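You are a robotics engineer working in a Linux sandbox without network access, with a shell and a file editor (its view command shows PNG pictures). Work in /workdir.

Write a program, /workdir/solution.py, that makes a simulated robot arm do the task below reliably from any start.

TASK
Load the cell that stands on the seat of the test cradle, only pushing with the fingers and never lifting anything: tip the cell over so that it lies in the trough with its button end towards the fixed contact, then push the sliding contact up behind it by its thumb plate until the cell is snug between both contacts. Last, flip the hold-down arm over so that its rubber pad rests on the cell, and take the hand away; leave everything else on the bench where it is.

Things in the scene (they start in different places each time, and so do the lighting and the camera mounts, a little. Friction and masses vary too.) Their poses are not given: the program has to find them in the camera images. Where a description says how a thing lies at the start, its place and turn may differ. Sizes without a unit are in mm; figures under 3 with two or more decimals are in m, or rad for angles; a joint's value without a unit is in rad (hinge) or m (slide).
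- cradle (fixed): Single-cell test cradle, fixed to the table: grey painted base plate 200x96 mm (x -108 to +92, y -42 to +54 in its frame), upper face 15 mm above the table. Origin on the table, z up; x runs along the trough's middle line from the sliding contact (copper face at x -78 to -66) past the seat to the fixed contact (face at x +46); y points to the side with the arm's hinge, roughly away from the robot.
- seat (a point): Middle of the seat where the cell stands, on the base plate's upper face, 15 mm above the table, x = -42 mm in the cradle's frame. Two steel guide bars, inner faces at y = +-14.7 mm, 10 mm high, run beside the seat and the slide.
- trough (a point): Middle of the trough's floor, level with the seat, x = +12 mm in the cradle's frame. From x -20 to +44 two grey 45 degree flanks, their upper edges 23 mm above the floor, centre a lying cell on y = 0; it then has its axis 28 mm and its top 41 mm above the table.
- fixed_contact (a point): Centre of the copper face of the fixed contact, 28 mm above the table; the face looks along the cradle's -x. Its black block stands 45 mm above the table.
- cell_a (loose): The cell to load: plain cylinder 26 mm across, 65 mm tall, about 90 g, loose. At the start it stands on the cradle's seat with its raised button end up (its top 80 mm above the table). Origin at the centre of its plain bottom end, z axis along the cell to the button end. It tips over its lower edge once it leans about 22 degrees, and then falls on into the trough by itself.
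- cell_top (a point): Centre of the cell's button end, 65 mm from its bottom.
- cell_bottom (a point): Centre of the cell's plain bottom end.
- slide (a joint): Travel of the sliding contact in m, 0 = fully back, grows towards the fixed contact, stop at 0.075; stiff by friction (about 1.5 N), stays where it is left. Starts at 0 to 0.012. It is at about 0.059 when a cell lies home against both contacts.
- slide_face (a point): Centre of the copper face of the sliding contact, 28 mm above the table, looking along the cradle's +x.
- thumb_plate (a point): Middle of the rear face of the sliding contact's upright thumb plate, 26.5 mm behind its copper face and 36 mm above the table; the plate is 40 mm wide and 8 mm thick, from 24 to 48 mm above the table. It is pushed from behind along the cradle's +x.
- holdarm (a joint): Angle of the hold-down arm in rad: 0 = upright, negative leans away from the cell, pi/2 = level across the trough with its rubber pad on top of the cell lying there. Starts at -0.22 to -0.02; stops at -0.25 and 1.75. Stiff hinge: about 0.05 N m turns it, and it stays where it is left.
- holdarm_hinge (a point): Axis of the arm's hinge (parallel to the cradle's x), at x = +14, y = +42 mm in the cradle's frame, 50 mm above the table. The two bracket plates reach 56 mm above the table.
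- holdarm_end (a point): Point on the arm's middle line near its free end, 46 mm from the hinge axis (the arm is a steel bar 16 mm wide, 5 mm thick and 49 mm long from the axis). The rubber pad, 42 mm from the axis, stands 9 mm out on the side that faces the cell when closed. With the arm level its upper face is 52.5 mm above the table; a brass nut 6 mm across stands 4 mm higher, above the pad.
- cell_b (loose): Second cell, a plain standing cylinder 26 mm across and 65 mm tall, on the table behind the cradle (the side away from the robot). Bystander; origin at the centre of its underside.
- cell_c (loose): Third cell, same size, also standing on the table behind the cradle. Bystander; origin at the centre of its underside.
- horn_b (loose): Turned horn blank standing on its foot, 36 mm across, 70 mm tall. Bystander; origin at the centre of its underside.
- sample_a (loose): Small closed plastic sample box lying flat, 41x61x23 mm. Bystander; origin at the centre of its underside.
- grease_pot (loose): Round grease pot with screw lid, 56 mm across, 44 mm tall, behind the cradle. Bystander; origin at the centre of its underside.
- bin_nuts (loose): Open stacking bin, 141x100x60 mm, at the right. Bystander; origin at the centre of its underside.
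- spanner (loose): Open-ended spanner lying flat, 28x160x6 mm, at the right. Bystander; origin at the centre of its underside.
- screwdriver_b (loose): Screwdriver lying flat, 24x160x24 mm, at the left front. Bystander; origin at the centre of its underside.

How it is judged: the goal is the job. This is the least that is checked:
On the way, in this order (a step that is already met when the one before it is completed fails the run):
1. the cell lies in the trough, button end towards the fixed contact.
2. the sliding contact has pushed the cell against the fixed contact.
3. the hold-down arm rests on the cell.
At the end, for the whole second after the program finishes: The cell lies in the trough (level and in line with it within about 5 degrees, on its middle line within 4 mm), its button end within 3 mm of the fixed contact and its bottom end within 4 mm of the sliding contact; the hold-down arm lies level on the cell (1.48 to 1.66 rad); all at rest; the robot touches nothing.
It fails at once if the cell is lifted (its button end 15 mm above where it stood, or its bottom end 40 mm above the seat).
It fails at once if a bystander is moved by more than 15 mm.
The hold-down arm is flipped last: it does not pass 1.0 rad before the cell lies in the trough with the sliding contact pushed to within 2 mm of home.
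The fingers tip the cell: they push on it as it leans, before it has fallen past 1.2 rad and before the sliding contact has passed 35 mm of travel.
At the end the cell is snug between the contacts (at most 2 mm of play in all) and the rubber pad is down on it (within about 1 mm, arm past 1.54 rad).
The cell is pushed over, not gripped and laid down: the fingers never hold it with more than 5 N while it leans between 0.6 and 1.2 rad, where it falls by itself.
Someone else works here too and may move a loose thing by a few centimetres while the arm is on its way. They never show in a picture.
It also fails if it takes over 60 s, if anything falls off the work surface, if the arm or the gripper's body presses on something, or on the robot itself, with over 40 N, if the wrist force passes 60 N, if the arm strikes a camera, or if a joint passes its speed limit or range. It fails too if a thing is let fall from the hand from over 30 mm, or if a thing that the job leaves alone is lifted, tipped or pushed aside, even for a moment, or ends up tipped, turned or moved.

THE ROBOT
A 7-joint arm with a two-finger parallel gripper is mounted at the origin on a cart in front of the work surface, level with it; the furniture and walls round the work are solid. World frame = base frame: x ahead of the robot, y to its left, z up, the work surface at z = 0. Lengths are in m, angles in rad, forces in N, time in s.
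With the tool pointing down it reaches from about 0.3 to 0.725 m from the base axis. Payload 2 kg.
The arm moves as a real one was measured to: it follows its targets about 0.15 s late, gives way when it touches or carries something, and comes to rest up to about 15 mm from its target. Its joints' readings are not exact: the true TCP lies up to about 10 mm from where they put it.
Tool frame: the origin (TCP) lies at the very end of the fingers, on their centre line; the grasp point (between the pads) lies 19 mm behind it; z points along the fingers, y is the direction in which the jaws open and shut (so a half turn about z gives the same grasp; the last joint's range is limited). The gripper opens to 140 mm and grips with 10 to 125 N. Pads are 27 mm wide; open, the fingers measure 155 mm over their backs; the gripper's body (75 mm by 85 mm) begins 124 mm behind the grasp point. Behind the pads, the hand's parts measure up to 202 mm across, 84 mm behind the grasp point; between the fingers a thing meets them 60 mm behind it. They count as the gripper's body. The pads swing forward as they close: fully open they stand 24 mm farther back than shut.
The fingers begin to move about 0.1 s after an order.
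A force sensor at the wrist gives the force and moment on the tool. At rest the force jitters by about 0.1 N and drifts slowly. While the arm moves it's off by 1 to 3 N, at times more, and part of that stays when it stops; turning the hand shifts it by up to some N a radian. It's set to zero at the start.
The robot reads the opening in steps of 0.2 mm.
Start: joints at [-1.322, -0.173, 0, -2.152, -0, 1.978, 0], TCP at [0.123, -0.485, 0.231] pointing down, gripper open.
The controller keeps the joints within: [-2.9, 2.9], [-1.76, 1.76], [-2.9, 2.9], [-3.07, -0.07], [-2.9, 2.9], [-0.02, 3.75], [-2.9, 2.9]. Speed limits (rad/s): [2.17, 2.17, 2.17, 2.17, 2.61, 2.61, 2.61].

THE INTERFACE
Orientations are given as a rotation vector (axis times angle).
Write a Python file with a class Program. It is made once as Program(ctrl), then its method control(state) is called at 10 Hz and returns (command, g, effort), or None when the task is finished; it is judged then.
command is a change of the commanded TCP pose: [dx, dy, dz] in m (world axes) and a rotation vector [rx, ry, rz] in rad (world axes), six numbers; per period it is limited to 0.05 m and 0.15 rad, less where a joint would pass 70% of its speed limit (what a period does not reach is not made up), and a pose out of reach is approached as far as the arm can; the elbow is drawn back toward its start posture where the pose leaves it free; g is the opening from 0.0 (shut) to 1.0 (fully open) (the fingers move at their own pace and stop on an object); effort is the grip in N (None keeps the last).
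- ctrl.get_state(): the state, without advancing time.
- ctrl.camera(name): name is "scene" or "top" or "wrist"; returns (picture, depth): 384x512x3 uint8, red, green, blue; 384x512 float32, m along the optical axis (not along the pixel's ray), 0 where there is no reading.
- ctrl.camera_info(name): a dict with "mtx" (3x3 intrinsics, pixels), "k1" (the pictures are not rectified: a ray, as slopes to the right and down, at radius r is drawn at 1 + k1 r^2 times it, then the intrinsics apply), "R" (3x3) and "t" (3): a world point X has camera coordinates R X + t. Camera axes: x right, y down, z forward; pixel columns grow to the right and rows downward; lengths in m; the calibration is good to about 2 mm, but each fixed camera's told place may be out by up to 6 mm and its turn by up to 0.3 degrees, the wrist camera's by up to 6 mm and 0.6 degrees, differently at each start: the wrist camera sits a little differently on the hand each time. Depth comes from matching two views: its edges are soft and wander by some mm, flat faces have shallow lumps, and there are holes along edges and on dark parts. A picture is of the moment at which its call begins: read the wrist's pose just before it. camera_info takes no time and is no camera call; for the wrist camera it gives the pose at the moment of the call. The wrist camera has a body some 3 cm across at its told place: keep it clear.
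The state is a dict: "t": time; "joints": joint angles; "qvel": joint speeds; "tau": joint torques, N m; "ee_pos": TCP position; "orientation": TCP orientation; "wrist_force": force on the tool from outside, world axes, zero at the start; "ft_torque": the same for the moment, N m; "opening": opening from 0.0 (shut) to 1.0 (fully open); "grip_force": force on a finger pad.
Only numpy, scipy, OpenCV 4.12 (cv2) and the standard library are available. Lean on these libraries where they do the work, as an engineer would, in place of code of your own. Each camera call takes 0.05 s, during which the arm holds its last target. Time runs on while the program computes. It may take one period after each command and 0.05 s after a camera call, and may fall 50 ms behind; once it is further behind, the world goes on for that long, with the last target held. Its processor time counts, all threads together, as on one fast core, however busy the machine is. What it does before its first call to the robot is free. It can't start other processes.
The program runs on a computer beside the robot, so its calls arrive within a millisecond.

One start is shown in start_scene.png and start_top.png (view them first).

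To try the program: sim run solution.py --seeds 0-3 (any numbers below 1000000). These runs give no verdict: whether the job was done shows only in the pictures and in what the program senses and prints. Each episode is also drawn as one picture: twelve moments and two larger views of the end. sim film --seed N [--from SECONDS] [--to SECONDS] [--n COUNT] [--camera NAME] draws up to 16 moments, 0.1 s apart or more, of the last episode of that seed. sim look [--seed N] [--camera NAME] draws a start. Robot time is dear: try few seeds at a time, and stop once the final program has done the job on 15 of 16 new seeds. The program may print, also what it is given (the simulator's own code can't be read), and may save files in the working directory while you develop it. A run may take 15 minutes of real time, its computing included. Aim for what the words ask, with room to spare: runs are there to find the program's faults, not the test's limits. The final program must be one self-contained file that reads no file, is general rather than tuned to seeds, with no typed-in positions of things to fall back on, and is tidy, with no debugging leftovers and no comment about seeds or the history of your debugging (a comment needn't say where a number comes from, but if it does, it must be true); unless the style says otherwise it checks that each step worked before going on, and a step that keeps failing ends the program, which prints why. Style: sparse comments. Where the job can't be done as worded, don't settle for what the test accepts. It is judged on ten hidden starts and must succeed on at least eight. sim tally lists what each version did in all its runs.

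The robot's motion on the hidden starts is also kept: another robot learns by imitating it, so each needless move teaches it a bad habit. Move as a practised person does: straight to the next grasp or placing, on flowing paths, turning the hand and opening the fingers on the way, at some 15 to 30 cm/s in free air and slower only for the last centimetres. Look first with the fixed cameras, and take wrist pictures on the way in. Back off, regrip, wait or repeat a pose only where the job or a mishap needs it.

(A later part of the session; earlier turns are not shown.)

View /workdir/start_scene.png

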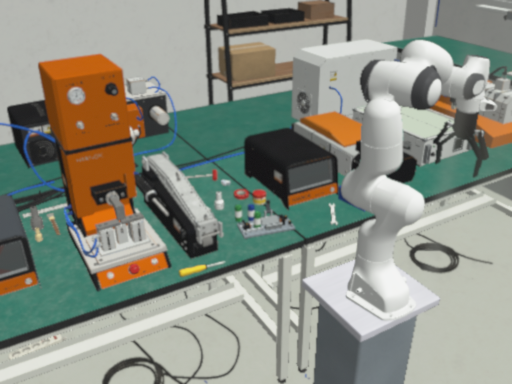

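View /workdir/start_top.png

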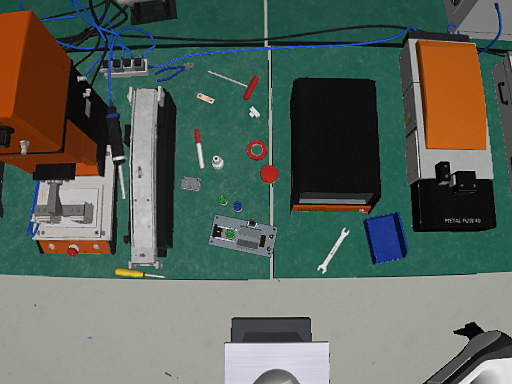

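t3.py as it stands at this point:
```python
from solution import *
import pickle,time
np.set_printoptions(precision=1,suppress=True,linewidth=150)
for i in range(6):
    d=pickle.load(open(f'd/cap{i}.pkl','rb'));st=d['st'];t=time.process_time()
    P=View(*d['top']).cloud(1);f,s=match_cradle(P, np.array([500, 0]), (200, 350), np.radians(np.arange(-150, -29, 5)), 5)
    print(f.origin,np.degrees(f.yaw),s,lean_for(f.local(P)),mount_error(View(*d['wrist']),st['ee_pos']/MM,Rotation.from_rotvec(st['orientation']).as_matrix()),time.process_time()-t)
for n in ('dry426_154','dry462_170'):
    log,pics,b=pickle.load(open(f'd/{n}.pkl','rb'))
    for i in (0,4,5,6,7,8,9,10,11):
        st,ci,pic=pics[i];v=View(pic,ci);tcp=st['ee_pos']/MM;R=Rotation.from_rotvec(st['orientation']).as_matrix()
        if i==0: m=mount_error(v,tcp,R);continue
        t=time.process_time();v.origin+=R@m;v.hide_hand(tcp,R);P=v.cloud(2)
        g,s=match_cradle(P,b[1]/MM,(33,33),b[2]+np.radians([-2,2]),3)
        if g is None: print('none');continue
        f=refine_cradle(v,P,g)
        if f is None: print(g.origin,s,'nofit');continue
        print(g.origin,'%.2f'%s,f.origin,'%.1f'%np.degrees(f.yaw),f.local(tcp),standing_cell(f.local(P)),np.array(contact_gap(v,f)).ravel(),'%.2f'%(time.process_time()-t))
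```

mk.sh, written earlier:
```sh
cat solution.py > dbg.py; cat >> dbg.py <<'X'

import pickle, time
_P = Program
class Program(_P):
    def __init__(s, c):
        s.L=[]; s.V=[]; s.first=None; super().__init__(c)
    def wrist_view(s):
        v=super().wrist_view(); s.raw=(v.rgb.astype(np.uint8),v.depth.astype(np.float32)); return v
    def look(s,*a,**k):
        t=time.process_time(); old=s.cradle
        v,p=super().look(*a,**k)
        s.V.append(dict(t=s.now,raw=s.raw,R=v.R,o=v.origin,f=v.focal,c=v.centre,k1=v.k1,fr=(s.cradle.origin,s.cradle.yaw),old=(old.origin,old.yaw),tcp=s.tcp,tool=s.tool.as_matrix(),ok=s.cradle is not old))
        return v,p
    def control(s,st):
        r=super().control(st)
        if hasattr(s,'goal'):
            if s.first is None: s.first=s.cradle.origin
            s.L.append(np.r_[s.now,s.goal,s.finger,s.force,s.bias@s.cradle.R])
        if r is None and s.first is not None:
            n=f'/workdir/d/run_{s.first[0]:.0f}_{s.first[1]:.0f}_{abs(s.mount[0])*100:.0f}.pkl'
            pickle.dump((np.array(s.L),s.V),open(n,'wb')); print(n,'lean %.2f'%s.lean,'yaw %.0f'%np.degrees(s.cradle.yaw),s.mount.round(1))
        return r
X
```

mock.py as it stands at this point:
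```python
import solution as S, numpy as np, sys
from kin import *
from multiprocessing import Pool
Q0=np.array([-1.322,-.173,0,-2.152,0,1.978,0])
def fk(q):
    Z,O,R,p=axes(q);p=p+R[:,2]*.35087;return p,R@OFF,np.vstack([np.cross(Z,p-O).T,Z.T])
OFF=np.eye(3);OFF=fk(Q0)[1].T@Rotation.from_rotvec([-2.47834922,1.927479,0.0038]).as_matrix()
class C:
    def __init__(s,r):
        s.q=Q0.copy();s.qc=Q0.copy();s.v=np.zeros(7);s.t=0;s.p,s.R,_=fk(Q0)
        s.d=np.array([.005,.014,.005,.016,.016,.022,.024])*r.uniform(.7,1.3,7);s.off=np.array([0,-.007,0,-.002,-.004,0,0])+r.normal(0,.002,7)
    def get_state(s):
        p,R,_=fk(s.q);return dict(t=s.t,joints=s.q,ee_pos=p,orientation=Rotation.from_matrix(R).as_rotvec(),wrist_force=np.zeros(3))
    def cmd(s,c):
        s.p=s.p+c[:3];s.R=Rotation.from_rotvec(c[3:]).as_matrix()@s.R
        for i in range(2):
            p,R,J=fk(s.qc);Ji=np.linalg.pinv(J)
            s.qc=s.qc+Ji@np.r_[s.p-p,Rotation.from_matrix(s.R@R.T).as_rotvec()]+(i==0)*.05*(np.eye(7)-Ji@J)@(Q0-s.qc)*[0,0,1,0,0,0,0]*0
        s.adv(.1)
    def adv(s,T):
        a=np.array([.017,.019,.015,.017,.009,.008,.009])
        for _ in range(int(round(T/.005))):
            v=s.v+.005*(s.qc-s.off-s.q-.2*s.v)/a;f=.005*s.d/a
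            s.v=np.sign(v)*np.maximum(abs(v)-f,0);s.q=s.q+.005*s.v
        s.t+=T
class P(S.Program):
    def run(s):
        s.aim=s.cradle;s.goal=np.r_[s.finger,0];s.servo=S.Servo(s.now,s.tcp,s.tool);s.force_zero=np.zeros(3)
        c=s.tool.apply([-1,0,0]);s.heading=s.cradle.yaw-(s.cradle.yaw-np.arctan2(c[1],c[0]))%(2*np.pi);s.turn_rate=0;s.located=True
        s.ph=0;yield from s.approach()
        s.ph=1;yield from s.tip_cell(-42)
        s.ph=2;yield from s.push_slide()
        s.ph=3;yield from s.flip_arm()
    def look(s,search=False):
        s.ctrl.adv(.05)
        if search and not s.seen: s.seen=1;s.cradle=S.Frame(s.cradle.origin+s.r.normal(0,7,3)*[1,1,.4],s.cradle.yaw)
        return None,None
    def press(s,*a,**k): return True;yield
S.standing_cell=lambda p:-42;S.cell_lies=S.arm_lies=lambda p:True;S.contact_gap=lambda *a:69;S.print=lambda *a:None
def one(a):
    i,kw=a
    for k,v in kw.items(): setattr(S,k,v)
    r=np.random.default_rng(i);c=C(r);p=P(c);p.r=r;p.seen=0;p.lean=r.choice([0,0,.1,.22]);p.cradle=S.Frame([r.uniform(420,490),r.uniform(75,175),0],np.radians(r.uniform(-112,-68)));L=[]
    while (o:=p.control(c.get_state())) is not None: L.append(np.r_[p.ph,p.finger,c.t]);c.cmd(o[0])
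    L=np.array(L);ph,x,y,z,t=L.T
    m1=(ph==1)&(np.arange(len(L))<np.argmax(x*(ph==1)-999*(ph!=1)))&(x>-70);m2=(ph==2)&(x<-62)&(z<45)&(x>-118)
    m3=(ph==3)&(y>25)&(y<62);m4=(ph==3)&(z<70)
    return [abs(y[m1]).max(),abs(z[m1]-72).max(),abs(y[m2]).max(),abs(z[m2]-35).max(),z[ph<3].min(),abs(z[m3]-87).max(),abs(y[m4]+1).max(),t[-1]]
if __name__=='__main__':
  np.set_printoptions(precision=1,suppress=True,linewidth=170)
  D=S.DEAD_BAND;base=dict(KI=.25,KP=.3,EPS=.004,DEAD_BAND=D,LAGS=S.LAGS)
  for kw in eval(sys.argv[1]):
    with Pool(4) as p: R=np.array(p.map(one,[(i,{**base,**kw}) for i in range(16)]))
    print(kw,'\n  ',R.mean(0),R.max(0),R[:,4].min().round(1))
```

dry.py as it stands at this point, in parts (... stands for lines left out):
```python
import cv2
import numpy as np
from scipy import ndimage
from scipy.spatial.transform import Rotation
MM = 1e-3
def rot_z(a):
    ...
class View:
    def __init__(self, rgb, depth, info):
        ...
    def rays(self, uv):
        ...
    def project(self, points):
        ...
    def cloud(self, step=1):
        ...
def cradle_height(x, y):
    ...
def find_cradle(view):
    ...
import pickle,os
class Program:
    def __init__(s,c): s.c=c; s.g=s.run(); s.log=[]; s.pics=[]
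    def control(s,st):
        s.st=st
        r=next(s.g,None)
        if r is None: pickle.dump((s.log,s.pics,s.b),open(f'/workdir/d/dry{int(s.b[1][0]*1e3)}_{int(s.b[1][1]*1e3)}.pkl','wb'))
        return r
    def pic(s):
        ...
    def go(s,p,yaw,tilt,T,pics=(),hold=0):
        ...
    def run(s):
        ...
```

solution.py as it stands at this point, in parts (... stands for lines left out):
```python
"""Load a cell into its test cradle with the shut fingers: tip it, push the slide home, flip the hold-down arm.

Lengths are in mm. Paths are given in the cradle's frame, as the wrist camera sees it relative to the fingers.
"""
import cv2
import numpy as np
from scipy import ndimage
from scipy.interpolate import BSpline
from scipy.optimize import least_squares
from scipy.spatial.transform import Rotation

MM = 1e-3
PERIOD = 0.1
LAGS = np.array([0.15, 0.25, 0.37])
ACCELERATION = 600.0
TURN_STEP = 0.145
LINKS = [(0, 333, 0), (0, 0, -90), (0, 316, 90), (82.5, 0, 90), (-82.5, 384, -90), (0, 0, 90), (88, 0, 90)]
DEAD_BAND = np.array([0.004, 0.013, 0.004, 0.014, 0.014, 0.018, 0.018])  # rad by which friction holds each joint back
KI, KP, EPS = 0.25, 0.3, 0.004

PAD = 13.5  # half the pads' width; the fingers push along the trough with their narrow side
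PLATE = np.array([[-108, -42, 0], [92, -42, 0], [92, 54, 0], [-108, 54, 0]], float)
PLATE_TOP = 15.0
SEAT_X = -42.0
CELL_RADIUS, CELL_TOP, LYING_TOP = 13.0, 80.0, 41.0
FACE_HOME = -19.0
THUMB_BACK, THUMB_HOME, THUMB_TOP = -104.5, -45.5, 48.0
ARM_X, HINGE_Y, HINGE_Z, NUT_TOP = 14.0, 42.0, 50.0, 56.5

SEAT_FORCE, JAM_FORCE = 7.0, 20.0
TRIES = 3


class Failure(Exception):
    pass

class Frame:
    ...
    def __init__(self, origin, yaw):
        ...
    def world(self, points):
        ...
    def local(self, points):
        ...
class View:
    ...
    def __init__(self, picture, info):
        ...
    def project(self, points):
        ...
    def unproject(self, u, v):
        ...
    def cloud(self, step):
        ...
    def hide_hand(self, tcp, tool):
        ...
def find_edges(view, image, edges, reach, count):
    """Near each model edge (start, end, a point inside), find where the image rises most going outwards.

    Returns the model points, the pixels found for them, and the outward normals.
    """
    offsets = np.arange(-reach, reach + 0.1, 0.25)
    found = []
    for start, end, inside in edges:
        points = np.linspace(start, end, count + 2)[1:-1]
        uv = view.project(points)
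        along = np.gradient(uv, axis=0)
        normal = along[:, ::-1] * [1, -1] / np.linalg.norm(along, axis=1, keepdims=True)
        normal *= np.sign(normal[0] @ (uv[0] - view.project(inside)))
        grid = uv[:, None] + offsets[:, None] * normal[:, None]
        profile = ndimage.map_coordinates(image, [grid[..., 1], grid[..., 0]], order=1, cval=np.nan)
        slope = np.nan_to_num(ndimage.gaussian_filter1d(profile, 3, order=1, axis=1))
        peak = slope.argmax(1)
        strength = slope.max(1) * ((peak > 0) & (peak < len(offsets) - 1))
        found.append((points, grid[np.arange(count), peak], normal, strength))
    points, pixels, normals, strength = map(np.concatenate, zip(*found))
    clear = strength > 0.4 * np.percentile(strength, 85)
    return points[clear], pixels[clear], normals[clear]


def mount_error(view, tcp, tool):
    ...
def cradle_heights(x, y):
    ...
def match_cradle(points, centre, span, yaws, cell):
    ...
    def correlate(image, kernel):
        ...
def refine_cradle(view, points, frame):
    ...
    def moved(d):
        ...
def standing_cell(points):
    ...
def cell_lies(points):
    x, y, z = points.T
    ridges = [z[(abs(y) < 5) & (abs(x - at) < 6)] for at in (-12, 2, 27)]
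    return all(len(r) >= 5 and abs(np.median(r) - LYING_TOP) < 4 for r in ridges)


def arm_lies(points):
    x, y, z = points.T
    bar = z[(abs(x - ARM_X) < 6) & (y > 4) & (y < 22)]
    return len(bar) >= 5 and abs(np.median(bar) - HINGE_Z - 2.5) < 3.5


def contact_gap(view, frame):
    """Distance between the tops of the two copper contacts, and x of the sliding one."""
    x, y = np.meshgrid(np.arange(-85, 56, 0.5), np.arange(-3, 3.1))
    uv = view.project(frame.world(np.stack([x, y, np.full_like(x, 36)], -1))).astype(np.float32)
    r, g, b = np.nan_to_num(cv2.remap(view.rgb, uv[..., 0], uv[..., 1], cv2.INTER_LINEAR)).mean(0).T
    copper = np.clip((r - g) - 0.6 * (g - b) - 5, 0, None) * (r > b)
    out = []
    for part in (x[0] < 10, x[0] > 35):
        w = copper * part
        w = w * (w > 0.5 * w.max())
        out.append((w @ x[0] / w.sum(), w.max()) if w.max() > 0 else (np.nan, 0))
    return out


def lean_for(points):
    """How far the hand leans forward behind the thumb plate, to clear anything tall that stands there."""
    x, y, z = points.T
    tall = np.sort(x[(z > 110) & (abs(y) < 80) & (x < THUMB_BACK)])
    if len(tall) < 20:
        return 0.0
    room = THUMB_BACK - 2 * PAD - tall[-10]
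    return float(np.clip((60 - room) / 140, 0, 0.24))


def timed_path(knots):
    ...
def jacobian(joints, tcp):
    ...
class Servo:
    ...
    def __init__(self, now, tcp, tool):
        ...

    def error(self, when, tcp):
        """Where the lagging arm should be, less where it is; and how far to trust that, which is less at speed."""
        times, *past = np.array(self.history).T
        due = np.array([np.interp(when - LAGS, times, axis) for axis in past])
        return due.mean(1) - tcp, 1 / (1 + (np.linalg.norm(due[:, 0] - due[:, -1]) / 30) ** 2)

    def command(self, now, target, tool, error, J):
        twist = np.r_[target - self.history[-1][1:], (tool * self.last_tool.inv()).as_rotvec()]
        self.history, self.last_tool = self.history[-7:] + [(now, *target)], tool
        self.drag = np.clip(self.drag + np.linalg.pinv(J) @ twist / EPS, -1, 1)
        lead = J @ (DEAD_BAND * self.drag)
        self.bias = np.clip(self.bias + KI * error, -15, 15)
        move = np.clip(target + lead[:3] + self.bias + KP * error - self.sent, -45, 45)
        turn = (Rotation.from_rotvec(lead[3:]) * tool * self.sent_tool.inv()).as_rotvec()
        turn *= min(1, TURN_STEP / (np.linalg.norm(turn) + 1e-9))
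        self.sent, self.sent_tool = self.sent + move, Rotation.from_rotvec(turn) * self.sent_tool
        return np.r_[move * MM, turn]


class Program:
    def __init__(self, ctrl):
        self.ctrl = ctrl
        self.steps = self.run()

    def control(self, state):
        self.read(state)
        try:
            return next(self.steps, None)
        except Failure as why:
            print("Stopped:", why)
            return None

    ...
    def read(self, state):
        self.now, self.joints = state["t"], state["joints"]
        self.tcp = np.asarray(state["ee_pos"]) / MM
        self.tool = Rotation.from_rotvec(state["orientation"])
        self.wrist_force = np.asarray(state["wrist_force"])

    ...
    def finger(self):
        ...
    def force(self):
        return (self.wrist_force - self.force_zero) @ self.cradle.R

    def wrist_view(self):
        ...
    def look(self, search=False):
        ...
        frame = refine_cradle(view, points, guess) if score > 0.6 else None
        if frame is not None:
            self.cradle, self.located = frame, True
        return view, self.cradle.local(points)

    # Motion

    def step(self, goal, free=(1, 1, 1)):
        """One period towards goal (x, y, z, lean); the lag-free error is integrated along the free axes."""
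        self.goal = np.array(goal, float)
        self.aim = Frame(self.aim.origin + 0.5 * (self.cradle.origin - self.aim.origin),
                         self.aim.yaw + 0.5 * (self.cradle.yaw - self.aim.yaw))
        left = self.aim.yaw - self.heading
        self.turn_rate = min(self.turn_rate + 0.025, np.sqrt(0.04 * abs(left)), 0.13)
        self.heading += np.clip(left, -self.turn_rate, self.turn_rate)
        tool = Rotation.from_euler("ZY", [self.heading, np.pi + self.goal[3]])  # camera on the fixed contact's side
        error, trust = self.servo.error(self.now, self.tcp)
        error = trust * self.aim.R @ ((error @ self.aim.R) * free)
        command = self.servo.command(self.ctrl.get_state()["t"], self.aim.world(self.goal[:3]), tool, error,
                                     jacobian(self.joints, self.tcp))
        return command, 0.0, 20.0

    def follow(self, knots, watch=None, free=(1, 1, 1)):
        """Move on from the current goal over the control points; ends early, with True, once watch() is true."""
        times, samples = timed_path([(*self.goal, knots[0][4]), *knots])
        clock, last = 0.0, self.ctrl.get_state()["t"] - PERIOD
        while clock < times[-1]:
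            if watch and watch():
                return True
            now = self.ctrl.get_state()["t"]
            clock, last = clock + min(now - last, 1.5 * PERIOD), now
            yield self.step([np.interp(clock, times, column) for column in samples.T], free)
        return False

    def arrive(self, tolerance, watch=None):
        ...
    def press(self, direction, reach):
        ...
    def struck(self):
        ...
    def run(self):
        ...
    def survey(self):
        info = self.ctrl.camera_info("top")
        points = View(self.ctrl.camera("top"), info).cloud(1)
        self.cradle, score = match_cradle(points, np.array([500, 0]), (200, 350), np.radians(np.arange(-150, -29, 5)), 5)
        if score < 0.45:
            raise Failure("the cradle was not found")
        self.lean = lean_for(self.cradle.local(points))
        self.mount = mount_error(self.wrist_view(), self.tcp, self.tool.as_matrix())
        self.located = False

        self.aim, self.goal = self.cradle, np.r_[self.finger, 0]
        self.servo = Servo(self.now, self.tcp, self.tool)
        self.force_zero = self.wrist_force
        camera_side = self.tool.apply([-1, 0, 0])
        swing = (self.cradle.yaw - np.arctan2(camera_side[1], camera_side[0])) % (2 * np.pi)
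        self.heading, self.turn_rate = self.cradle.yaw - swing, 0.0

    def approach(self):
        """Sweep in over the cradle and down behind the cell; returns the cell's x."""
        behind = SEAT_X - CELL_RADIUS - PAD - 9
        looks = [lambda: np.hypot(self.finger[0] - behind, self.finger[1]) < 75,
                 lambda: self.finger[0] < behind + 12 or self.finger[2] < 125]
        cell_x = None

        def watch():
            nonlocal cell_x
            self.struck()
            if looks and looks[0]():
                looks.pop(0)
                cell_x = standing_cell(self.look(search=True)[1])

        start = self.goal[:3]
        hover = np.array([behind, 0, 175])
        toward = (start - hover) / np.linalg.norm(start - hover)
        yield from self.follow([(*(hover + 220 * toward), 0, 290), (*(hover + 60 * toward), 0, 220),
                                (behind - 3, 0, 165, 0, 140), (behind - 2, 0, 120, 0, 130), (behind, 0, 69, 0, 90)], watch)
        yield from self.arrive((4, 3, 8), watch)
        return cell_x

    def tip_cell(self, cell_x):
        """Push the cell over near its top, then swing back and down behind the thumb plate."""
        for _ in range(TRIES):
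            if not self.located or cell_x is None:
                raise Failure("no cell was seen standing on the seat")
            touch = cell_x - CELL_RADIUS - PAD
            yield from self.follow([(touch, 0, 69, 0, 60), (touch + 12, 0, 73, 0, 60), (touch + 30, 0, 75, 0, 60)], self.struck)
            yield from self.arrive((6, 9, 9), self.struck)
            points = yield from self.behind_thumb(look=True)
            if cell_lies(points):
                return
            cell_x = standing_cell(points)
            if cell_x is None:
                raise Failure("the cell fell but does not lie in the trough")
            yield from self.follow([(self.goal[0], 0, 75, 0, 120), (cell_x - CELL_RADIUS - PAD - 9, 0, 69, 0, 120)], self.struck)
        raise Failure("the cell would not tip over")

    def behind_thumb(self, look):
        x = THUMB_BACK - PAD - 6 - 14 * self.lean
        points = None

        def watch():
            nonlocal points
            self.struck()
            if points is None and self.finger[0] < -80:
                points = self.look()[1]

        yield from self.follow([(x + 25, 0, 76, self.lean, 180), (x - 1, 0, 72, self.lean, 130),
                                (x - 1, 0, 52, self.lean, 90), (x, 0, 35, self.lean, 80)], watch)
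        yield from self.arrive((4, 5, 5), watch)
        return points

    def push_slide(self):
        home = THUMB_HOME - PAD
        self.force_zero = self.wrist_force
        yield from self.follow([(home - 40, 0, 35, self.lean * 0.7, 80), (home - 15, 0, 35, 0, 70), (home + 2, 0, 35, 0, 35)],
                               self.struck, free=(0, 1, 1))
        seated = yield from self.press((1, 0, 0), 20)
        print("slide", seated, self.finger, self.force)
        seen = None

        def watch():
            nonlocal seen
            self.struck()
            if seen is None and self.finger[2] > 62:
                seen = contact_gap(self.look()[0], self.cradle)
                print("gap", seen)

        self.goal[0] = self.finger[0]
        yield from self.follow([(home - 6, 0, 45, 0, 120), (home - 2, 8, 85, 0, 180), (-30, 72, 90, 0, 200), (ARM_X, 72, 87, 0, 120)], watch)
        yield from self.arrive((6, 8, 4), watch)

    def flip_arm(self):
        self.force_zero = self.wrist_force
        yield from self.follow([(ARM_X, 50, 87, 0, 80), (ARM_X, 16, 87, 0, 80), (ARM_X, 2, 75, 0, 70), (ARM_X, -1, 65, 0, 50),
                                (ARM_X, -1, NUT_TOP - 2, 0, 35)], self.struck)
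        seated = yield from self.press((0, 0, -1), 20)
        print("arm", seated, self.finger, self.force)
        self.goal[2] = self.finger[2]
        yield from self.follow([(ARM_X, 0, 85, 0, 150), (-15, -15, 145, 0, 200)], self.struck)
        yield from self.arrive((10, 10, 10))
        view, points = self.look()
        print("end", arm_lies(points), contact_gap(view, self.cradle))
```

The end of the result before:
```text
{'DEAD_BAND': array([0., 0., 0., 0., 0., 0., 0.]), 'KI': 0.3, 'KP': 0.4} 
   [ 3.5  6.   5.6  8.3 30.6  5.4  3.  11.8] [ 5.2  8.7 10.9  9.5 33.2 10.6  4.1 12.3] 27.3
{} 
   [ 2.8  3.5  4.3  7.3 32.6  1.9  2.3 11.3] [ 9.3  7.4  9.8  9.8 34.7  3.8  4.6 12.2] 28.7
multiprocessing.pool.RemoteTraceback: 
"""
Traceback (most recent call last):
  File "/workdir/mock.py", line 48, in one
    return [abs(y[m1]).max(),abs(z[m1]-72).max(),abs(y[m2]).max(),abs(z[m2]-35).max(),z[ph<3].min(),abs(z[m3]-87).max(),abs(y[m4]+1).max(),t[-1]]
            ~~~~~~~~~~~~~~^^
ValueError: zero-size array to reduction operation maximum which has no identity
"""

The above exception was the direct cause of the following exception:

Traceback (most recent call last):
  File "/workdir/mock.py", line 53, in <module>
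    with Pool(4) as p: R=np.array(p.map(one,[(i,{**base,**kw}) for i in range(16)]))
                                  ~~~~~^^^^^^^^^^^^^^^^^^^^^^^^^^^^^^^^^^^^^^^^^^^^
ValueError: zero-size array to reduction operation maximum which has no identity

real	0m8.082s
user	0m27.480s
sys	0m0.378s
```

```bash
cd /workdir; export OMP_NUM_THREADS=1 OPENBLAS_NUM_THREADS=1
sed -i 's/    L=np.array(L);ph/    if kw.get("raw"): return np.array(L)\n    if p.ph<3: return [np.nan]*8\n    L=np.array(L);ph/; s/L.append(np.r_\[p.ph,p.finger,c.t\])/L.append(np.r_[p.ph,p.finger,c.t,p.goal[:3],p.servo.bias@p.cradle.R,p.servo.drag])/; s/ph,x,y,z,t=L.T/ph,x,y,z,t=L.T[:5]/; s/R.mean(0),R.max(0),R\[:,4\].min()/np.isnan(R[:,0]).sum(),np.nanmean(R,0),np.nanmax(R,0),np.nanmin(R[:,4])/' mock.py
python3 mock.py "[dict(KI=.15),dict(KI=.1,KP=.5),dict(KI=.2,KP=.7),dict(EPS=.002),dict(EPS=.008),dict(LAGS=np.array([.19,.25,.31])),dict(LAGS=np.array([.19,.25,.31]),KI=.15,KP=.6)]"
python3 -c "
from mock import *
np.set_printoptions(linewidth=190,formatter={'float':lambda x:'%6.1f'%x})
R=np.array([one((i,{})) for i in range(16)]);i=R[:,0].argmax();print(R)
for l in one((i,dict(raw=1)))[26:80]: print(l)"
```

```text
{'KI': 0.15} 
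   1 [ 3.3  3.9  3.9  6.4 33.1  1.7  2.4 11.6] [ 9.2  7.7  9.3  9.5 35.9  2.9  4.3 12.8] 29.0
{'KI': 0.1, 'KP': 0.5} 
   5 [ 1.8  3.2  3.   6.5 32.8  1.4  2.2 11.1] [ 4.4  4.3  7.7  9.3 35.1  2.6  3.9 11.6] 29.2
{'KI': 0.2, 'KP': 0.7} 
   0 [ 2.5  3.4  3.6  6.8 32.9  1.6  2.  11.4] [ 6.5  5.4  6.6  9.9 34.7  2.8  4.  12.2] 28.8
{'EPS': 0.002} 
   0 [ 3.2  3.7  3.9  7.8 33.   2.2  2.5 11.3] [ 9.3  7.1  9.1  9.8 35.5  5.2  4.1 12.2] 28.7
{'EPS': 0.008} 
   0 [ 3.8  4.   5.2  7.  32.1  2.2  3.1 11.4] [ 9.9  7.9 11.5  9.7 34.4  4.5  5.4 12.7] 27.2
{'LAGS': array([0.2, 0.2, 0.3])} 
   0 [ 1.9  3.3  5.1  7.5 31.4  2.2  2.5 11.3] [ 3.2  4.6 10.1  9.9 34.1  3.9  5.  11.7] 28.0
{'LAGS': array([0.2, 0.2, 0.3]), 'KI': 0.15, 'KP': 0.6} 
   1 [ 1.9  3.3  3.6  6.8 32.3  1.6  2.2 11.3] [ 5.1  4.5  7.1 10.  34.5  2.7  4.2 12.4] 28.7
[[   1.4    2.7    5.9    9.5   33.5    1.5    2.8   11.2]
 [   1.7    3.3    9.8    8.3   28.7    0.8    4.6   11.5]
 [   9.3    7.4    5.9    9.6   33.7    1.8    1.9   12.2]
 [   1.4    3.3    1.4    8.4   34.4    2.1    2.2   11.0]
 [   2.6    3.5    5.5    4.2   31.3    1.7    0.9   11.4]
 [   2.6    3.1    1.7    9.1   32.9    3.3    1.9   11.1]
 [   1.3    2.8    3.8    8.6   34.5    0.7    1.6   10.9]
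 [   2.2    2.5    2.6    4.1   32.7    3.8    1.2   11.2]
 [   1.5    3.2    7.3    5.5   29.5    0.3    4.2   11.0]
 [   1.7    3.1    3.7    9.1   34.7    2.2    1.1   10.8]
 [   1.0    3.1    6.5    4.7   31.4    0.6    1.8   11.0]
 [   7.5    6.0    5.3    9.4   34.0    3.2    2.7   12.0]
 [   2.5    1.6    0.8    9.2   33.2    3.5    2.1   10.9]
 [   3.4    3.6    2.8    9.8   32.9    0.7    1.5   11.1]
 [   2.4    3.2    1.9    3.5   33.9    2.9    3.6   11.0]
 [   2.1    3.8    4.0    4.0   31.0    1.8    2.1   11.1]]
[   0.0   77.5  -97.6  188.1    2.6   19.4  -61.3  182.8    1.1   -1.3    1.9    1.0    1.0    1.0    1.0    1.0    1.0    1.0]
[   0.0   54.1  -83.7  185.9    2.7   -0.6  -48.8  180.8    1.0   -1.3    1.9    1.0    1.0    1.0    1.0    1.0    1.0    1.0]
[   0.0   30.6  -70.5  183.7    2.8  -19.5  -37.0  178.4    1.1   -1.2    1.9    1.0    1.0    1.0    1.0   -0.3    1.0    1.0]
[   0.0    9.4  -58.1  181.3    2.9  -37.1  -26.1  175.6    1.2   -1.1    2.0    1.0    1.0    1.0    1.0   -1.0    1.0    1.0]
[   0.0   -9.0  -46.3  178.8    3.0  -53.1  -16.3  172.2    1.2   -0.9    2.0    1.0    1.0    1.0    1.0   -1.0    1.0    1.0]
[   0.0  -32.8  -35.2  173.7    3.2  -72.2   -4.9  162.7    1.2   -0.7    2.1    0.9    1.0    1.0    1.0   -1.0    1.0    1.0]
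[   0.0  -54.4  -21.3  168.8    3.3  -78.4   -1.1  153.1    1.0   -0.4    2.1    0.8    1.0    1.0    1.0   -1.0    1.0    1.0]
[   0.0  -66.1  -12.6  163.4    3.4  -79.8    0.0  134.0    0.8   -0.0    2.2    0.5    1.0    1.0   -1.0   -1.0    1.0    1.0]
[   0.0  -75.9   -6.2  149.8    3.5  -79.4    0.0  121.1    0.5    0.5    2.5    0.3    1.0    1.0   -1.0   -1.0    1.0    1.0]
[   0.0  -78.3   -3.9  137.6    3.6  -79.0    0.0  108.9    0.3    0.9    2.9    0.2    1.0    1.0   -1.0   -1.0    1.0    1.0]
[   0.0  -79.0   -2.7  125.3    3.7  -78.6    0.0   97.4    0.1    1.3    3.3    0.2    1.0    1.0   -1.0   -1.0    1.0    1.0]
[   0.0  -78.6   -2.2  113.3    3.8  -78.2    0.0   86.7    0.0    1.6    3.6    0.3    1.0    1.0   -1.0   -1.0    1.0    1.0]
[   0.0  -77.8   -2.1  101.9    3.9  -77.8    0.0   76.7   -0.2    1.9    4.0    0.4    1.0    0.9   -1.0   -1.0    1.0    1.0]
[   0.0  -77.1   -2.2   91.2    4.0  -77.6    0.0   70.4   -0.4    2.2    4.2    0.6    1.0    0.7   -1.0   -1.0    1.0    1.0]
[   0.0  -77.0   -2.6   81.7    4.1  -77.5    0.0   69.0   -0.6    2.7    4.5    0.6    1.0    0.6   -1.0   -1.0    1.0    1.0]
[   0.0  -77.3   -3.4   74.7    4.2  -77.5    0.0   69.0   -0.7    3.4    4.7    0.6    1.0    0.6   -1.0   -1.0    1.0    1.0]
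[   0.0  -77.8   -3.7   70.6    4.3  -77.5    0.0   69.0   -0.6    4.3    4.8    0.6    1.0    0.6   -1.0   -1.0    1.0    1.0]
[   0.0  -78.1   -3.7   68.6    4.4  -77.5    0.0   69.0   -0.4    5.2    5.0    0.6    1.0    0.6   -1.0   -1.0    1.0    1.0]
[   0.0  -78.1   -3.8   67.5    4.5  -77.5    0.0   69.0   -0.3    6.1    5.4    0.6    1.0    0.6   -1.0   -1.0    1.0    1.0]
[   0.0  -77.9   -4.1   66.8    4.6  -77.5    0.0   69.0   -0.2    7.1    5.9    0.6    1.0    0.6   -1.0   -1.0    1.0    1.0]
[   0.0  -77.7   -4.3   66.3    4.7  -77.5    0.0   69.0   -0.1    8.2    6.6    0.6    1.0    0.6   -1.0   -1.0    1.0    1.0]
[   0.0  -77.6   -4.5   65.8    4.8  -77.5    0.0   69.0   -0.1    9.3    7.4    0.6    1.0    0.6   -1.0   -1.0    1.0    1.0]
[   0.0  -77.5   -4.7   65.3    4.9  -77.5    0.0   69.0   -0.1   10.5    8.3    0.6    1.0    0.6   -1.0   -1.0    1.0    1.0]
[   0.0  -77.7   -4.4   65.2    5.0  -77.5    0.0   69.0   -0.1   11.6    9.3    0.6    1.0    0.6   -1.0   -1.0    1.0    1.0]
[   0.0  -78.0   -3.4   65.6    5.1  -77.5    0.0   69.0    0.1   12.4   10.1    0.6    1.0    0.6   -1.0   -1.0    1.0    1.0]
[   1.0  -78.5   -2.0   66.5    5.2  -74.5    0.0   69.1    0.3   12.9   10.8   -0.3    0.1    0.2   -1.0   -0.2    1.0   -0.9]
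[   1.0  -78.4   -0.9   67.1    5.3  -68.5    0.0   69.6    0.7   13.2   11.2   -1.0   -1.0   -0.7   -1.0    1.0    1.0   -1.0]
[   1.0  -76.0    0.5   68.1    5.4  -62.7    0.0   70.9    0.9   13.0   11.5   -1.0   -1.0   -1.0   -1.0    1.0    0.6   -1.0]
[   1.0  -71.7    3.3   70.5    5.5  -56.9    0.0   72.4    1.1   12.3   11.3   -1.0   -1.0   -1.0   -1.0    1.0    0.2   -1.0]
[   1.0  -66.7    6.9   74.2    5.6  -51.0    0.0   73.4    1.2   10.9   10.5   -1.0   -1.0   -1.0   -1.0    1.0   -0.0   -1.0]
[   1.0  -61.1    9.3   77.5    5.7  -45.0    0.0   74.2    1.4    8.9    9.2   -1.0   -1.0   -1.0   -1.0    1.0   -0.1   -1.0]
[   1.0  -54.9    9.1   79.2    5.8  -39.6    0.0   74.9    1.5    7.0    7.9   -1.0   -1.0   -1.0   -1.0    1.0   -0.2   -1.0]
[   1.0  -48.4    7.0   79.4    5.9  -38.5    0.0   75.0    1.5    5.5    6.7   -1.0   -1.0   -1.0   -1.0    1.0   -0.2   -1.0]
[   1.0  -43.0    4.2   78.8    6.0  -41.6    0.0   75.0    1.4    4.6    5.7   -1.0   -1.0   -0.8   -1.0    1.0    0.7   -1.0]
[   1.0  -40.5    1.3   77.8    6.1  -50.5    0.0   75.2    1.3    4.3    4.9   -1.0   -1.0   -0.1   -1.0    1.0    1.0   -1.0]
[   1.0  -43.0   -0.4   76.9    6.2  -65.5    0.0   75.3    1.6    4.4    4.5   -1.0   -0.8    1.0   -1.0    1.0    1.0   -1.0]
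[   1.0  -50.0   -0.5   76.8    6.3  -83.2    0.0   75.3    2.0    4.5    4.2   -0.9   -0.1    1.0   -1.0    1.0    1.0   -1.0]
[   1.0  -60.3    0.7   77.7    6.4 -100.5    0.0   75.0    2.2    4.4    3.9   -0.3    1.0    1.0   -1.0    1.0    1.0   -1.0]
[   1.0  -73.5    1.6   77.7    6.5 -115.9    0.0   73.9    2.1    4.2    3.6    1.0    1.0    1.0    0.1    1.0    1.0   -1.0]
[   1.0  -88.2    1.5   76.2    6.6 -127.2    0.0   66.7    1.9    4.1    3.5    1.0    1.0    1.0    0.9   -1.0    1.0    1.0]
[   1.0 -105.0    1.1   71.9    6.8 -127.9    0.0   52.6    0.9    3.9    3.6    1.0    1.0    0.6   -1.0   -1.0    1.0    1.0]
[   1.0 -117.1    1.2   64.8    6.9 -127.3    0.0   39.5   -0.4    3.7    3.7    1.0    1.0   -0.3   -1.0   -1.0    1.0    1.0]
[   1.0 -124.8    0.7   54.0    7.1 -127.1    0.0   35.0   -0.9    3.6    3.6    1.0    1.0   -0.8   -1.0   -1.0    1.0    1.0]
[   1.0 -129.1   -1.3   42.9    7.2 -127.1    0.0   35.0   -0.5    3.8    3.5    1.0    1.0   -0.8   -1.0   -1.0    1.0    1.0]
[   2.0 -130.2   -3.1   35.9    7.4 -124.1    0.0   35.0   -0.5    4.6    3.5    1.0    0.3   -1.0   -1.0   -1.0    0.2    1.0]
[   2.0 -128.9   -3.3   33.9    7.5 -116.4    0.0   35.0   -0.5    5.4    3.8    1.0   -1.0   -1.0   -1.0   -1.0   -1.0    1.0]
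[   2.0 -125.6   -2.1   33.8    7.6 -108.5    0.0   35.0   -0.5    5.9    4.1    1.0   -1.0   -1.0   -1.0   -1.0   -1.0    1.0]
[   2.0 -120.3   -0.6   33.9    7.7 -100.6    0.0   35.0   -0.5    6.1    4.3    1.0   -1.0   -1.0   -0.8   -1.0   -1.0    1.0]
[   2.0 -113.6    0.3   33.9    7.8  -92.8    0.0   35.0   -0.5    6.0    4.5    1.0   -1.0   -1.0    0.0   -1.0   -1.0    1.0]
[   2.0 -106.1    0.2   33.7    7.9  -85.2    0.0   35.0   -0.5    6.0    4.8    1.0   -1.0   -1.0    1.0   -1.0   -1.0    1.0]
[   2.0  -98.7    1.1   34.5    8.0  -78.0    0.0   35.0   -0.5    5.8    4.9    1.0   -1.0   -1.0    1.0   -1.0   -1.0    1.0]
[   2.0  -92.0    3.1   36.0    8.1  -71.6    0.0   35.0   -0.5    5.2    4.7    1.0   -1.0   -1.0    1.0   -1.0   -1.0    1.0]
[   2.0  -86.0    4.8   37.3    8.2  -65.9    0.0   35.0   -0.5    4.2    4.2    0.8   -1.0   -1.0    0.5   -1.0   -1.0    1.0]
[   2.0  -80.1    5.1   37.6    8.3  -61.2    0.0   35.0   -0.5    3.2    3.7   -0.1   -1.0   -1.0   -0.3   -1.0   -1.0   -0.1]
```

```bash
cd /workdir; export OMP_NUM_THREADS=1 OPENBLAS_NUM_THREADS=1
sed -i 's/^KI, KP, EPS = .*/KI, KP, EPS, KD = 0.25, 0.3, 0.004, 0.3/; s/twist = np.r_\[target - self.history\[-1\]\[1:\],/twist = np.r_[target - self.history[-1][1:] + KD * error,/' solution.py
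sed -i 's/base=dict(KI=.25,KP=.3,/base=dict(KD=.3,KI=.1,KP=.6,/; s/LAGS=S.LAGS/LAGS=np.array([.17,.25,.33])/; s/range(16)/range(24)/; s/(z<45)&(x>-118)/(x>-118)\&(np.arange(len(L))<np.argmax((ph==2)\&(x>-70)))/' mock.py
python3 mock.py "[{},dict(KD=0,KI=.2),dict(KD=.15),dict(KD=.6),dict(KP=.3),dict(KP=.9),dict(KI=.05),dict(KI=.2),dict(KI=.15,KP=.8,KD=.2),dict(EPS=.002,KD=.15),dict(DEAD_BAND=D*1.2),dict(DEAD_BAND=D*.8)]"
```

```text
{} 
   0 [ 1.9  3.2  2.4  1.6 33.1  1.4  2.2 11.2] [ 4.2  4.5  5.3  3.5 34.8  3.6  4.4 11.6] 31.5
{'KD': 0, 'KI': 0.2} 
   0 [ 2.2  3.4  3.5  2.5 32.5  1.7  2.2 11.3] [ 7.8  5.8  7.2  6.3 35.2  4.5  4.6 12.5] 26.4
{'KD': 0.15} 
   0 [ 1.8  3.2  2.4  1.6 33.1  1.4  2.3 11.2] [ 4.   4.5  4.9  3.5 34.8  3.6  4.4 11.7] 30.5
{'KD': 0.6} 
   0 [ 2.   3.3  2.7  1.8 33.   1.4  2.  11.1] [ 4.4  4.7  5.9  4.  34.8  3.6  4.5 11.4] 31.0
{'KP': 0.3} 
   0 [ 2.3  3.4  2.5  1.7 33.1  1.6  2.4 11.2] [ 4.8  4.6  5.2  4.  34.8  4.   4.7 11.7] 31.0
{'KP': 0.9} 
   0 [ 1.6  3.1  2.5  1.6 33.1  1.2  2.  11.1] [ 3.8  4.4  5.4  3.3 35.   3.1  4.2 11.5] 31.6
{'KI': 0.05} 
   0 [ 2.1  3.2  2.1  1.5 33.1  1.3  2.2 11.3] [ 4.8  4.9  5.2  3.5 34.6  3.2  4.4 12.4] 31.4
{'KI': 0.2} 
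   0 [ 1.5  3.2  2.7  1.8 33.1  1.6  2.1 11.1] [ 3.2  4.4  4.9  3.3 35.1  4.5  4.6 11.4] 31.7
{'KI': 0.15, 'KP': 0.8, 'KD': 0.2} 
   0 [ 1.5  3.1  2.6  1.7 33.   1.4  2.1 11.2] [ 3.3  4.2  5.1  3.5 34.8  3.7  4.3 11.8] 31.0
{'EPS': 0.002, 'KD': 0.15} 
   0 [ 2.   3.2  2.3  1.6 33.4  1.5  2.  11.2] [ 4.2  4.5  4.8  3.4 35.   3.7  4.2 11.6] 31.0
{'DEAD_BAND': array([0., 0., 0., 0., 0., 0., 0.])} 
   0 [ 2.   3.2  2.8  2.1 32.9  1.3  2.4 11.2] [ 4.8  4.   7.   4.1 35.   3.1  4.6 11.6] 31.4
{'DEAD_BAND': array([0., 0., 0., 0., 0., 0., 0.])} 
   0 [ 2.1  3.4  2.6  1.7 33.   1.5  2.  11.2] [ 4.3  4.8  5.5  5.  34.4  3.9  4.4 11.6] 30.0
```

```bash
cd /workdir; export OMP_NUM_THREADS=1 OPENBLAS_NUM_THREADS=1; python3 - <<'E'
s=open('solution.py').read()
def rep(a,b):
    global s
    assert a in s,a
    s=s.replace(a,b)
rep("KI, KP, EPS, KD = 0.25, 0.3, 0.004, 0.3\n","")
rep("LAGS = np.array([0.15, 0.25, 0.37])","LAGS = np.array([0.17, 0.25, 0.33])")
rep("KD * error","0.25 * error");rep("/ EPS","/ 0.004");rep("KI * error","0.15 * error")
rep("move = np.clip(target + lead[:3] + self.bias + KP * error - self.sent, -45, 45)","move = np.clip(target + squeeze + lead[:3] + self.bias + 0.6 * error - self.sent, -45, 45)")
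rep("def command(self, now, target, tool, error, J):","def command(self, now, target, tool, error, squeeze, J):")
rep("slope = np.nan_to_num(ndimage.gaussian_filter1d(profile, 3, order=1, axis=1))",
    "profile[np.isnan(profile).any(1)] = 0\n        slope = ndimage.gaussian_filter1d(profile, 3, order=1, axis=1)")
rep('''        found.append((points''','''        found.append((points''')
rep('''    clear = strength > 0.4 * np.percentile(strength, 85)
''','''    clear = (strength > 0.4 * np.percentile(strength, 85)).reshape(-1, count)
    clear = (clear & (clear.sum(1, keepdims=True) >= count / 4)).ravel()
''')
a=s.index('def contact_gap');b=s.index('def lean_for')
s=s[:a]+'''def contact_gap(view, frame):
    """Distance between the middles of the two copper discs' upper rims; nan if one is not seen."""
    x, y = np.meshgrid(np.arange(-85, 58, 0.5), np.arange(-3, 3.1))
    uv = view.project(frame.world(np.stack([x, y, np.full_like(x, 36)], -1))).astype(np.float32)
    r, g, b = np.nan_to_num(cv2.remap(view.rgb, uv[..., 0], uv[..., 1], cv2.INTER_LINEAR)).mean(0).T
    copper = ((r - g) - 0.6 * (g - b)) * (r > b)  # brass is yellower and scores low
    places = []
    for part in (x[0] < 0, x[0] > 35):
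        weight = copper * part
        if weight.max() < 12:
            return np.nan
        places.append(np.average(x[0], weights=weight * (weight > 0.55 * weight.max())))
    return places[1] - places[0]


'''+s[b:]
rep("ridges = [z[(abs(y) < 5) & (abs(x - at) < 6)] for at in (-12, 2, 27)]","ridges = [z[(abs(y) < 5) & (abs(x - at) < 5)] for at in (-10, -2, 29)]")
rep("FACE_HOME = -19.0\n","SNUG_GAP = 69.0  # between the middles of the copper discs\n")
rep("SEAT_FORCE, JAM_FORCE = 7.0, 20.0","SEAT_FORCE, JAM_FORCE = 7.0, 22.0")
rep("import cv2\n","from collections import deque\n\nimport cv2\n")
rep('''        self.steps = self.run()
''','''        self.forces = deque(maxlen=6)
        self.steps = self.run()
''')
rep('''        self.read(state)
        try:''','''        self.read(state)
        self.forces.append(np.asarray(state["wrist_force"]))
        try:''')
rep('''        self.wrist_force = np.asarray(state["wrist_force"])
''','')
rep('''        return (self.wrist_force - self.force_zero) @ self.cradle.R
''','''        return (self.forces[-1] - self.force_zero) @ self.cradle.R

    def tare(self):
        self.force_zero = np.median(self.forces, axis=0)
''')
rep('''        self.force_zero = self.wrist_force
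        camera_side''','''        self.tare()
        camera_side''')
rep('''    def step(self, goal, free=(1, 1, 1)):
        """One period towards goal (x, y, z, lean); the lag-free error is integrated along the free axes."""''',
'''    def step(self, goal, squeeze=None):
        """One period towards goal (x, y, z, lean). With a squeeze, aim that far beyond it and correct nothing."""''')
a=s.index('        error = trust * self.aim.R @');b=s.index('    # The job')
s=s[:a]+'''        error, squeeze = (trust * error, np.zeros(3)) if squeeze is None else (np.zeros(3), self.aim.R @ squeeze)
        command = self.servo.command(self.ctrl.get_state()["t"], self.aim.world(self.goal[:3]), tool, error, squeeze,
                                     jacobian(self.joints, self.tcp))
        return command, 0.0, 20.0

    def guard(self):
        if np.linalg.norm(self.force) > JAM_FORCE:
            raise Failure("the hand ran into something")

    def follow(self, knots, watch=None):
        """Move on from the current goal over the control points; ends early if watch() is true."""
        times, samples = timed_path([(*self.goal, knots[0][4]), *knots])
        clock, last = 0.0, self.ctrl.get_state()["t"] - PERIOD
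        while clock < times[-1]:
            self.guard()
            if watch and watch():
                return
            now = self.ctrl.get_state()["t"]
            clock, last = clock + min(now - last, 1.5 * PERIOD), now
            yield self.step([np.interp(clock, times, column) for column in samples.T])

    def arrive(self, tolerance, watch=None):
        """Let the lagging arm come within tolerance (per axis) of its goal."""
        for _ in range(25):
            self.guard()
            if watch and watch():
                return
            if (abs(self.finger - self.goal[:3]) < tolerance).all():
                return
            yield self.step(self.goal)
        raise Failure("the fingers did not reach their place")

    def press(self, direction):
        """Feed on along direction until the part resists at about the goal; returns whether it did."""
        direction = np.array(direction, float)
        for depth in np.arange(2.5, 30, 2.5):
            resistance, short = -self.force @ direction, (self.goal[:3] - self.finger) @ direction
            if resistance > SEAT_FORCE * (1 if short < 5 else 2):
                return short < 8
            yield self.step(self.goal, depth * direction)
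        return False

'''+s[b:]
a=s.index('    def approach')
s=s[:a]+'''    def approach(self):
        """Sweep in over the cradle and down behind the cell; returns the cell's x."""
        behind = SEAT_X - CELL_RADIUS - PAD - 9
        due = [lambda x, y, z: np.hypot(x - behind, y) < 70,
               lambda x, y, z: (x < behind + 10 and z < 160) or z < 130,
               lambda x, y, z: cell_x is None and z < 110]
        cell_x = None

        def watch():
            nonlocal cell_x
            if due and due[0](*self.finger):
                due.pop(0)
                points = self.look(search=True)[1]
                cell_x = standing_cell(points) if self.located else None
                if not due and cell_x is None:
                    raise Failure("no cell was seen standing on the cradle's seat")

        hover = np.array([behind, 0, 175])
        back = (self.goal[:3] - hover) / np.linalg.norm(self.goal[:3] - hover)
        yield from self.follow([(*(hover + 220 * back), 0, 290), (*(hover + 60 * back), 0, 240),
                                (behind - 3, 0, 165, 0, 160), (behind - 2, 0, 120, 0, 150), (behind, 0, 69, 0, 110)], watch)
        yield from self.arrive((5, 4, 7), watch)
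        return cell_x

    def tip_cell(self, cell_x):
        """Push the cell over near its top, then swing back behind the thumb plate, looking at the cell on the way."""
        points = None

        def watch():
            nonlocal points
            if points is None and self.finger[0] < -78:
                points = self.look()[1]
                return not cell_lies(points)

        for _ in range(TRIES):
            touch, points = cell_x - CELL_RADIUS - PAD, None
            yield from self.follow([(touch, 0, 69, 0, 60), (touch + 12, 0, 73, 0, 60), (touch + 30, 0, 75, 0, 60)])
            yield from self.arrive((6, 12, 12))
            yield from self.go_behind_thumb(watch)
            if not cell_lies(points):
                yield from self.follow([(-85, 0, 72, 0, 120)])
                yield from self.arrive((4, 4, 6))
                points = self.look()[1]
                if cell_lies(points):
                    yield from self.go_behind_thumb()
            if cell_lies(points):
                return
            cell_x = standing_cell(points)
            if cell_x is None:
                raise Failure("the cell fell but does not lie in the trough")
        raise Failure("the cell would not tip over")

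    def go_behind_thumb(self, watch=None):
        x = THUMB_BACK - PAD - 6 - (THUMB_TOP - PUSH_Z) * self.lean
        stopped = yield from self.follow([(x + 25, 0, 76, self.lean, 180), (x - 1, 0, 72, self.lean, 140),
                                          (x - 1, 0, 52, self.lean, 110), (x, 0, PUSH_Z, self.lean, 90)], watch)
        if not stopped:
            yield from self.arrive((8, 7, 7), watch)

    def push_slide(self):
        """Push the slide home, then go round behind the hold-down arm, measuring the contacts' gap on the way."""
        home = THUMB_HOME - PAD
        gap = None

        def snug():
            return seated if np.isnan(gap) else gap < SNUG_GAP + (2.5 if seated else 1)

        def watch():
            nonlocal gap
            if gap is None and self.finger[2] > 60:
                gap = contact_gap(self.look()[0], self.cradle)
                return not snug()

        for attempt in range(TRIES):
            if attempt:
                yield from self.go_behind_thumb()
            self.tare()
            yield from self.follow([(home - 40, 0, PUSH_Z, 0.7 * self.lean, 90), (home - 15, 0, PUSH_Z, 0, 80),
                                    (home + 1, 0, PUSH_Z, 0, 40)])
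            seated = yield from self.press((1, 0, 0))
            gap = None
            yield from self.follow([(home - 7, 0, 42, 0, 130), (home - 4, 6, 82, 0, 180), (-30, 72, 90, 0, 200),
                                    (ARM_X, 72, FLIP_Z, 0, 130)], watch)
            if gap is not None and snug():
                return
        raise Failure("the sliding contact would not go home")

    def flip_arm(self):
        """Sweep the arm over along the arc of its free end, press it down, and lift away."""
        for attempt in range(TRIES):
            if attempt:
                yield from self.follow([(ARM_X, 76, 140, 0, 180), (ARM_X, 72, FLIP_Z, 0, 110)])
            yield from self.arrive((9, 10, 6))
            self.tare()
            yield from self.follow([(ARM_X, 50, FLIP_Z, 0, 90), (ARM_X, 16, FLIP_Z, 0, 90), (ARM_X, 3, 75, 0, 80),
                                    (ARM_X, 0, 65, 0, 60), (ARM_X, 0, NUT_TOP - 1, 0, 40)])
            seated = yield from self.press((0, 0, -1))
            yield from self.follow([(ARM_X, 0, 85, 0, 170), (-20, -15, 150, 0, 220)])
            yield from self.arrive((10, 10, 10))
            view, points = self.look()
            if not cell_lies(points) or contact_gap(view, self.cradle) > SNUG_GAP + 3.5:
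                raise Failure("the cell is no longer between the contacts")
            if seated and arm_lies(points):
                return
        raise Failure("the hold-down arm would not lie down on the cell")
'''
rep('''            if watch and watch():
                return
            now =''','''            if watch and watch():
                return True
            now =''')
rep("ends early if watch() is true.","ends early, with True, if watch() is true.")
rep('''for column in samples.T])

''','''for column in samples.T])
        return False

''')
rep("ARM_X, HINGE_Y, HINGE_Z, NUT_TOP = 14.0, 42.0, 50.0, 56.5","ARM_X, ARM_TOP, NUT_TOP = 14.0, 52.5, 56.5\nPUSH_Z, FLIP_Z = 35.0, 87.0")
rep("- HINGE_Z - 2.5)","- ARM_TOP)")
open('solution.py','w').write(s)
m=open('mk.sh').read()
m=m.replace("    def control(s,st):","""    def press(s,d):
        r=yield from super().press(d); print('press %.1f'%s.now,r,s.finger.round(1),s.force.round(1)); return r
    def control(s,st):""")
m=m.replace("        return v,p\n","""        print(' look %.1f'%s.now,s.cradle is not old,s.finger.round(),'shift',((s.cradle.origin-old.origin)@old.R).round(1),'cell',standing_cell(p) and round(standing_cell(p),1),cell_lies(p),arm_lies(p),'gap %.1f'%contact_gap(v,s.cradle))
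        return v,p
""")
open('mk.sh','w').write(m)
E
cat > re.py.txt <<'E'
E
rm re.py.txt
cat > t6.py <<'E'
from solution import *
import pickle,sys
np.set_printoptions(precision=1,suppress=True,linewidth=150)
def mk(d):
    v=View.__new__(View);v.rgb=d['raw'][0].astype(np.float32);v.depth=d['raw'][1].copy();v.R=d['R'];v.origin=d['o'];v.focal=d['f'];v.centre=d['c'];v.k1=d['k1'];v.hide_hand(d['tcp'],d['tool']);return v
if __name__=='__main__':
  for f in sys.argv[1:]:
    L,V=pickle.load(open(f,'rb'));fr=Frame(*V[1]['fr']);print(f)
    for d in V[1:]:
        v=mk(d);P=v.cloud(2);g=refine_cradle(v,P,fr)
        if g: print((g.origin-fr.origin)@fr.R,end=' ');fr=g
        p=fr.local(P);x,y,z=p.T
        print(g is not None,'%.1f'%contact_gap(v,fr),cell_lies(p),arm_lies(p),np.array([np.median(z[(abs(y)<5)&(abs(x-a)<5)]) for a in(-10,-2,29)]),np.median(z[(abs(x - ARM_X) < 6) & (y > 4) & (y < 22)]).round(1))
E
python3 t6.py d/run*; python3 t3.py 2>&1 | head -6
```

```text
d/run_425_155_204.pkl
[-0.   0.  -0.1] True 119.3 False False [15.  14.9 14.8] 22.8
[ 1.7 -1.3 -1.2] True 119.1 True False [40.3 40.4 40.2] 31.3
[-0.7 -1.1 -0.5] True 68.8 True False [40.7 40.8 41. ] 32.4
[ 1.3 -0.   0.8] True 69.5 True True [40.3 40.6 40.8] 52.6
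d/run_460_170_313.pkl
[-0.  -0.  -0.1] True 120.3 False False [15.6 15.4 15.2] 22.8
[ 1.8 -1.1  0.2] True 119.0 True False [41.1 41.1 40.6] 31.7
[ 0.  -1.  -0.6] True 69.1 True False [41.6 41.4 41.2] 32.2
[-0.6  0.7  0.7] True 70.0 True True [41.9 41.6 41.1] 53.8
[420.   80.    7.1] -85.0 0.8118764758110046 0.0 [0.  0.2 5.6] 0.18408967900000006
[460.  170.    1.5] -110.0 0.8004257082939148 0.24 [-3.2  1.5  4.6] 0.153751007
[425.  155.   -0.7] -70.0 0.7131036520004272 0.09127373891194485 [-2.1 -3.8  3.7] 0.16229287500000011
[450.  160.    0.6] -105.00000000000001 0.7820923924446106 0.19798841375163362 [-4.2  1.6  1.6] 0.13608606400000012
[485.  135.   -6.3] -100.0 0.7516942024230957 0.07368957965261598 [4.7 2.  0.8] 0.1389514839999999
[485.   90.   -4.8] -105.00000000000001 0.8223810195922852 0.0 [ 1.9  0.3 -1.8] 0.140367546
```

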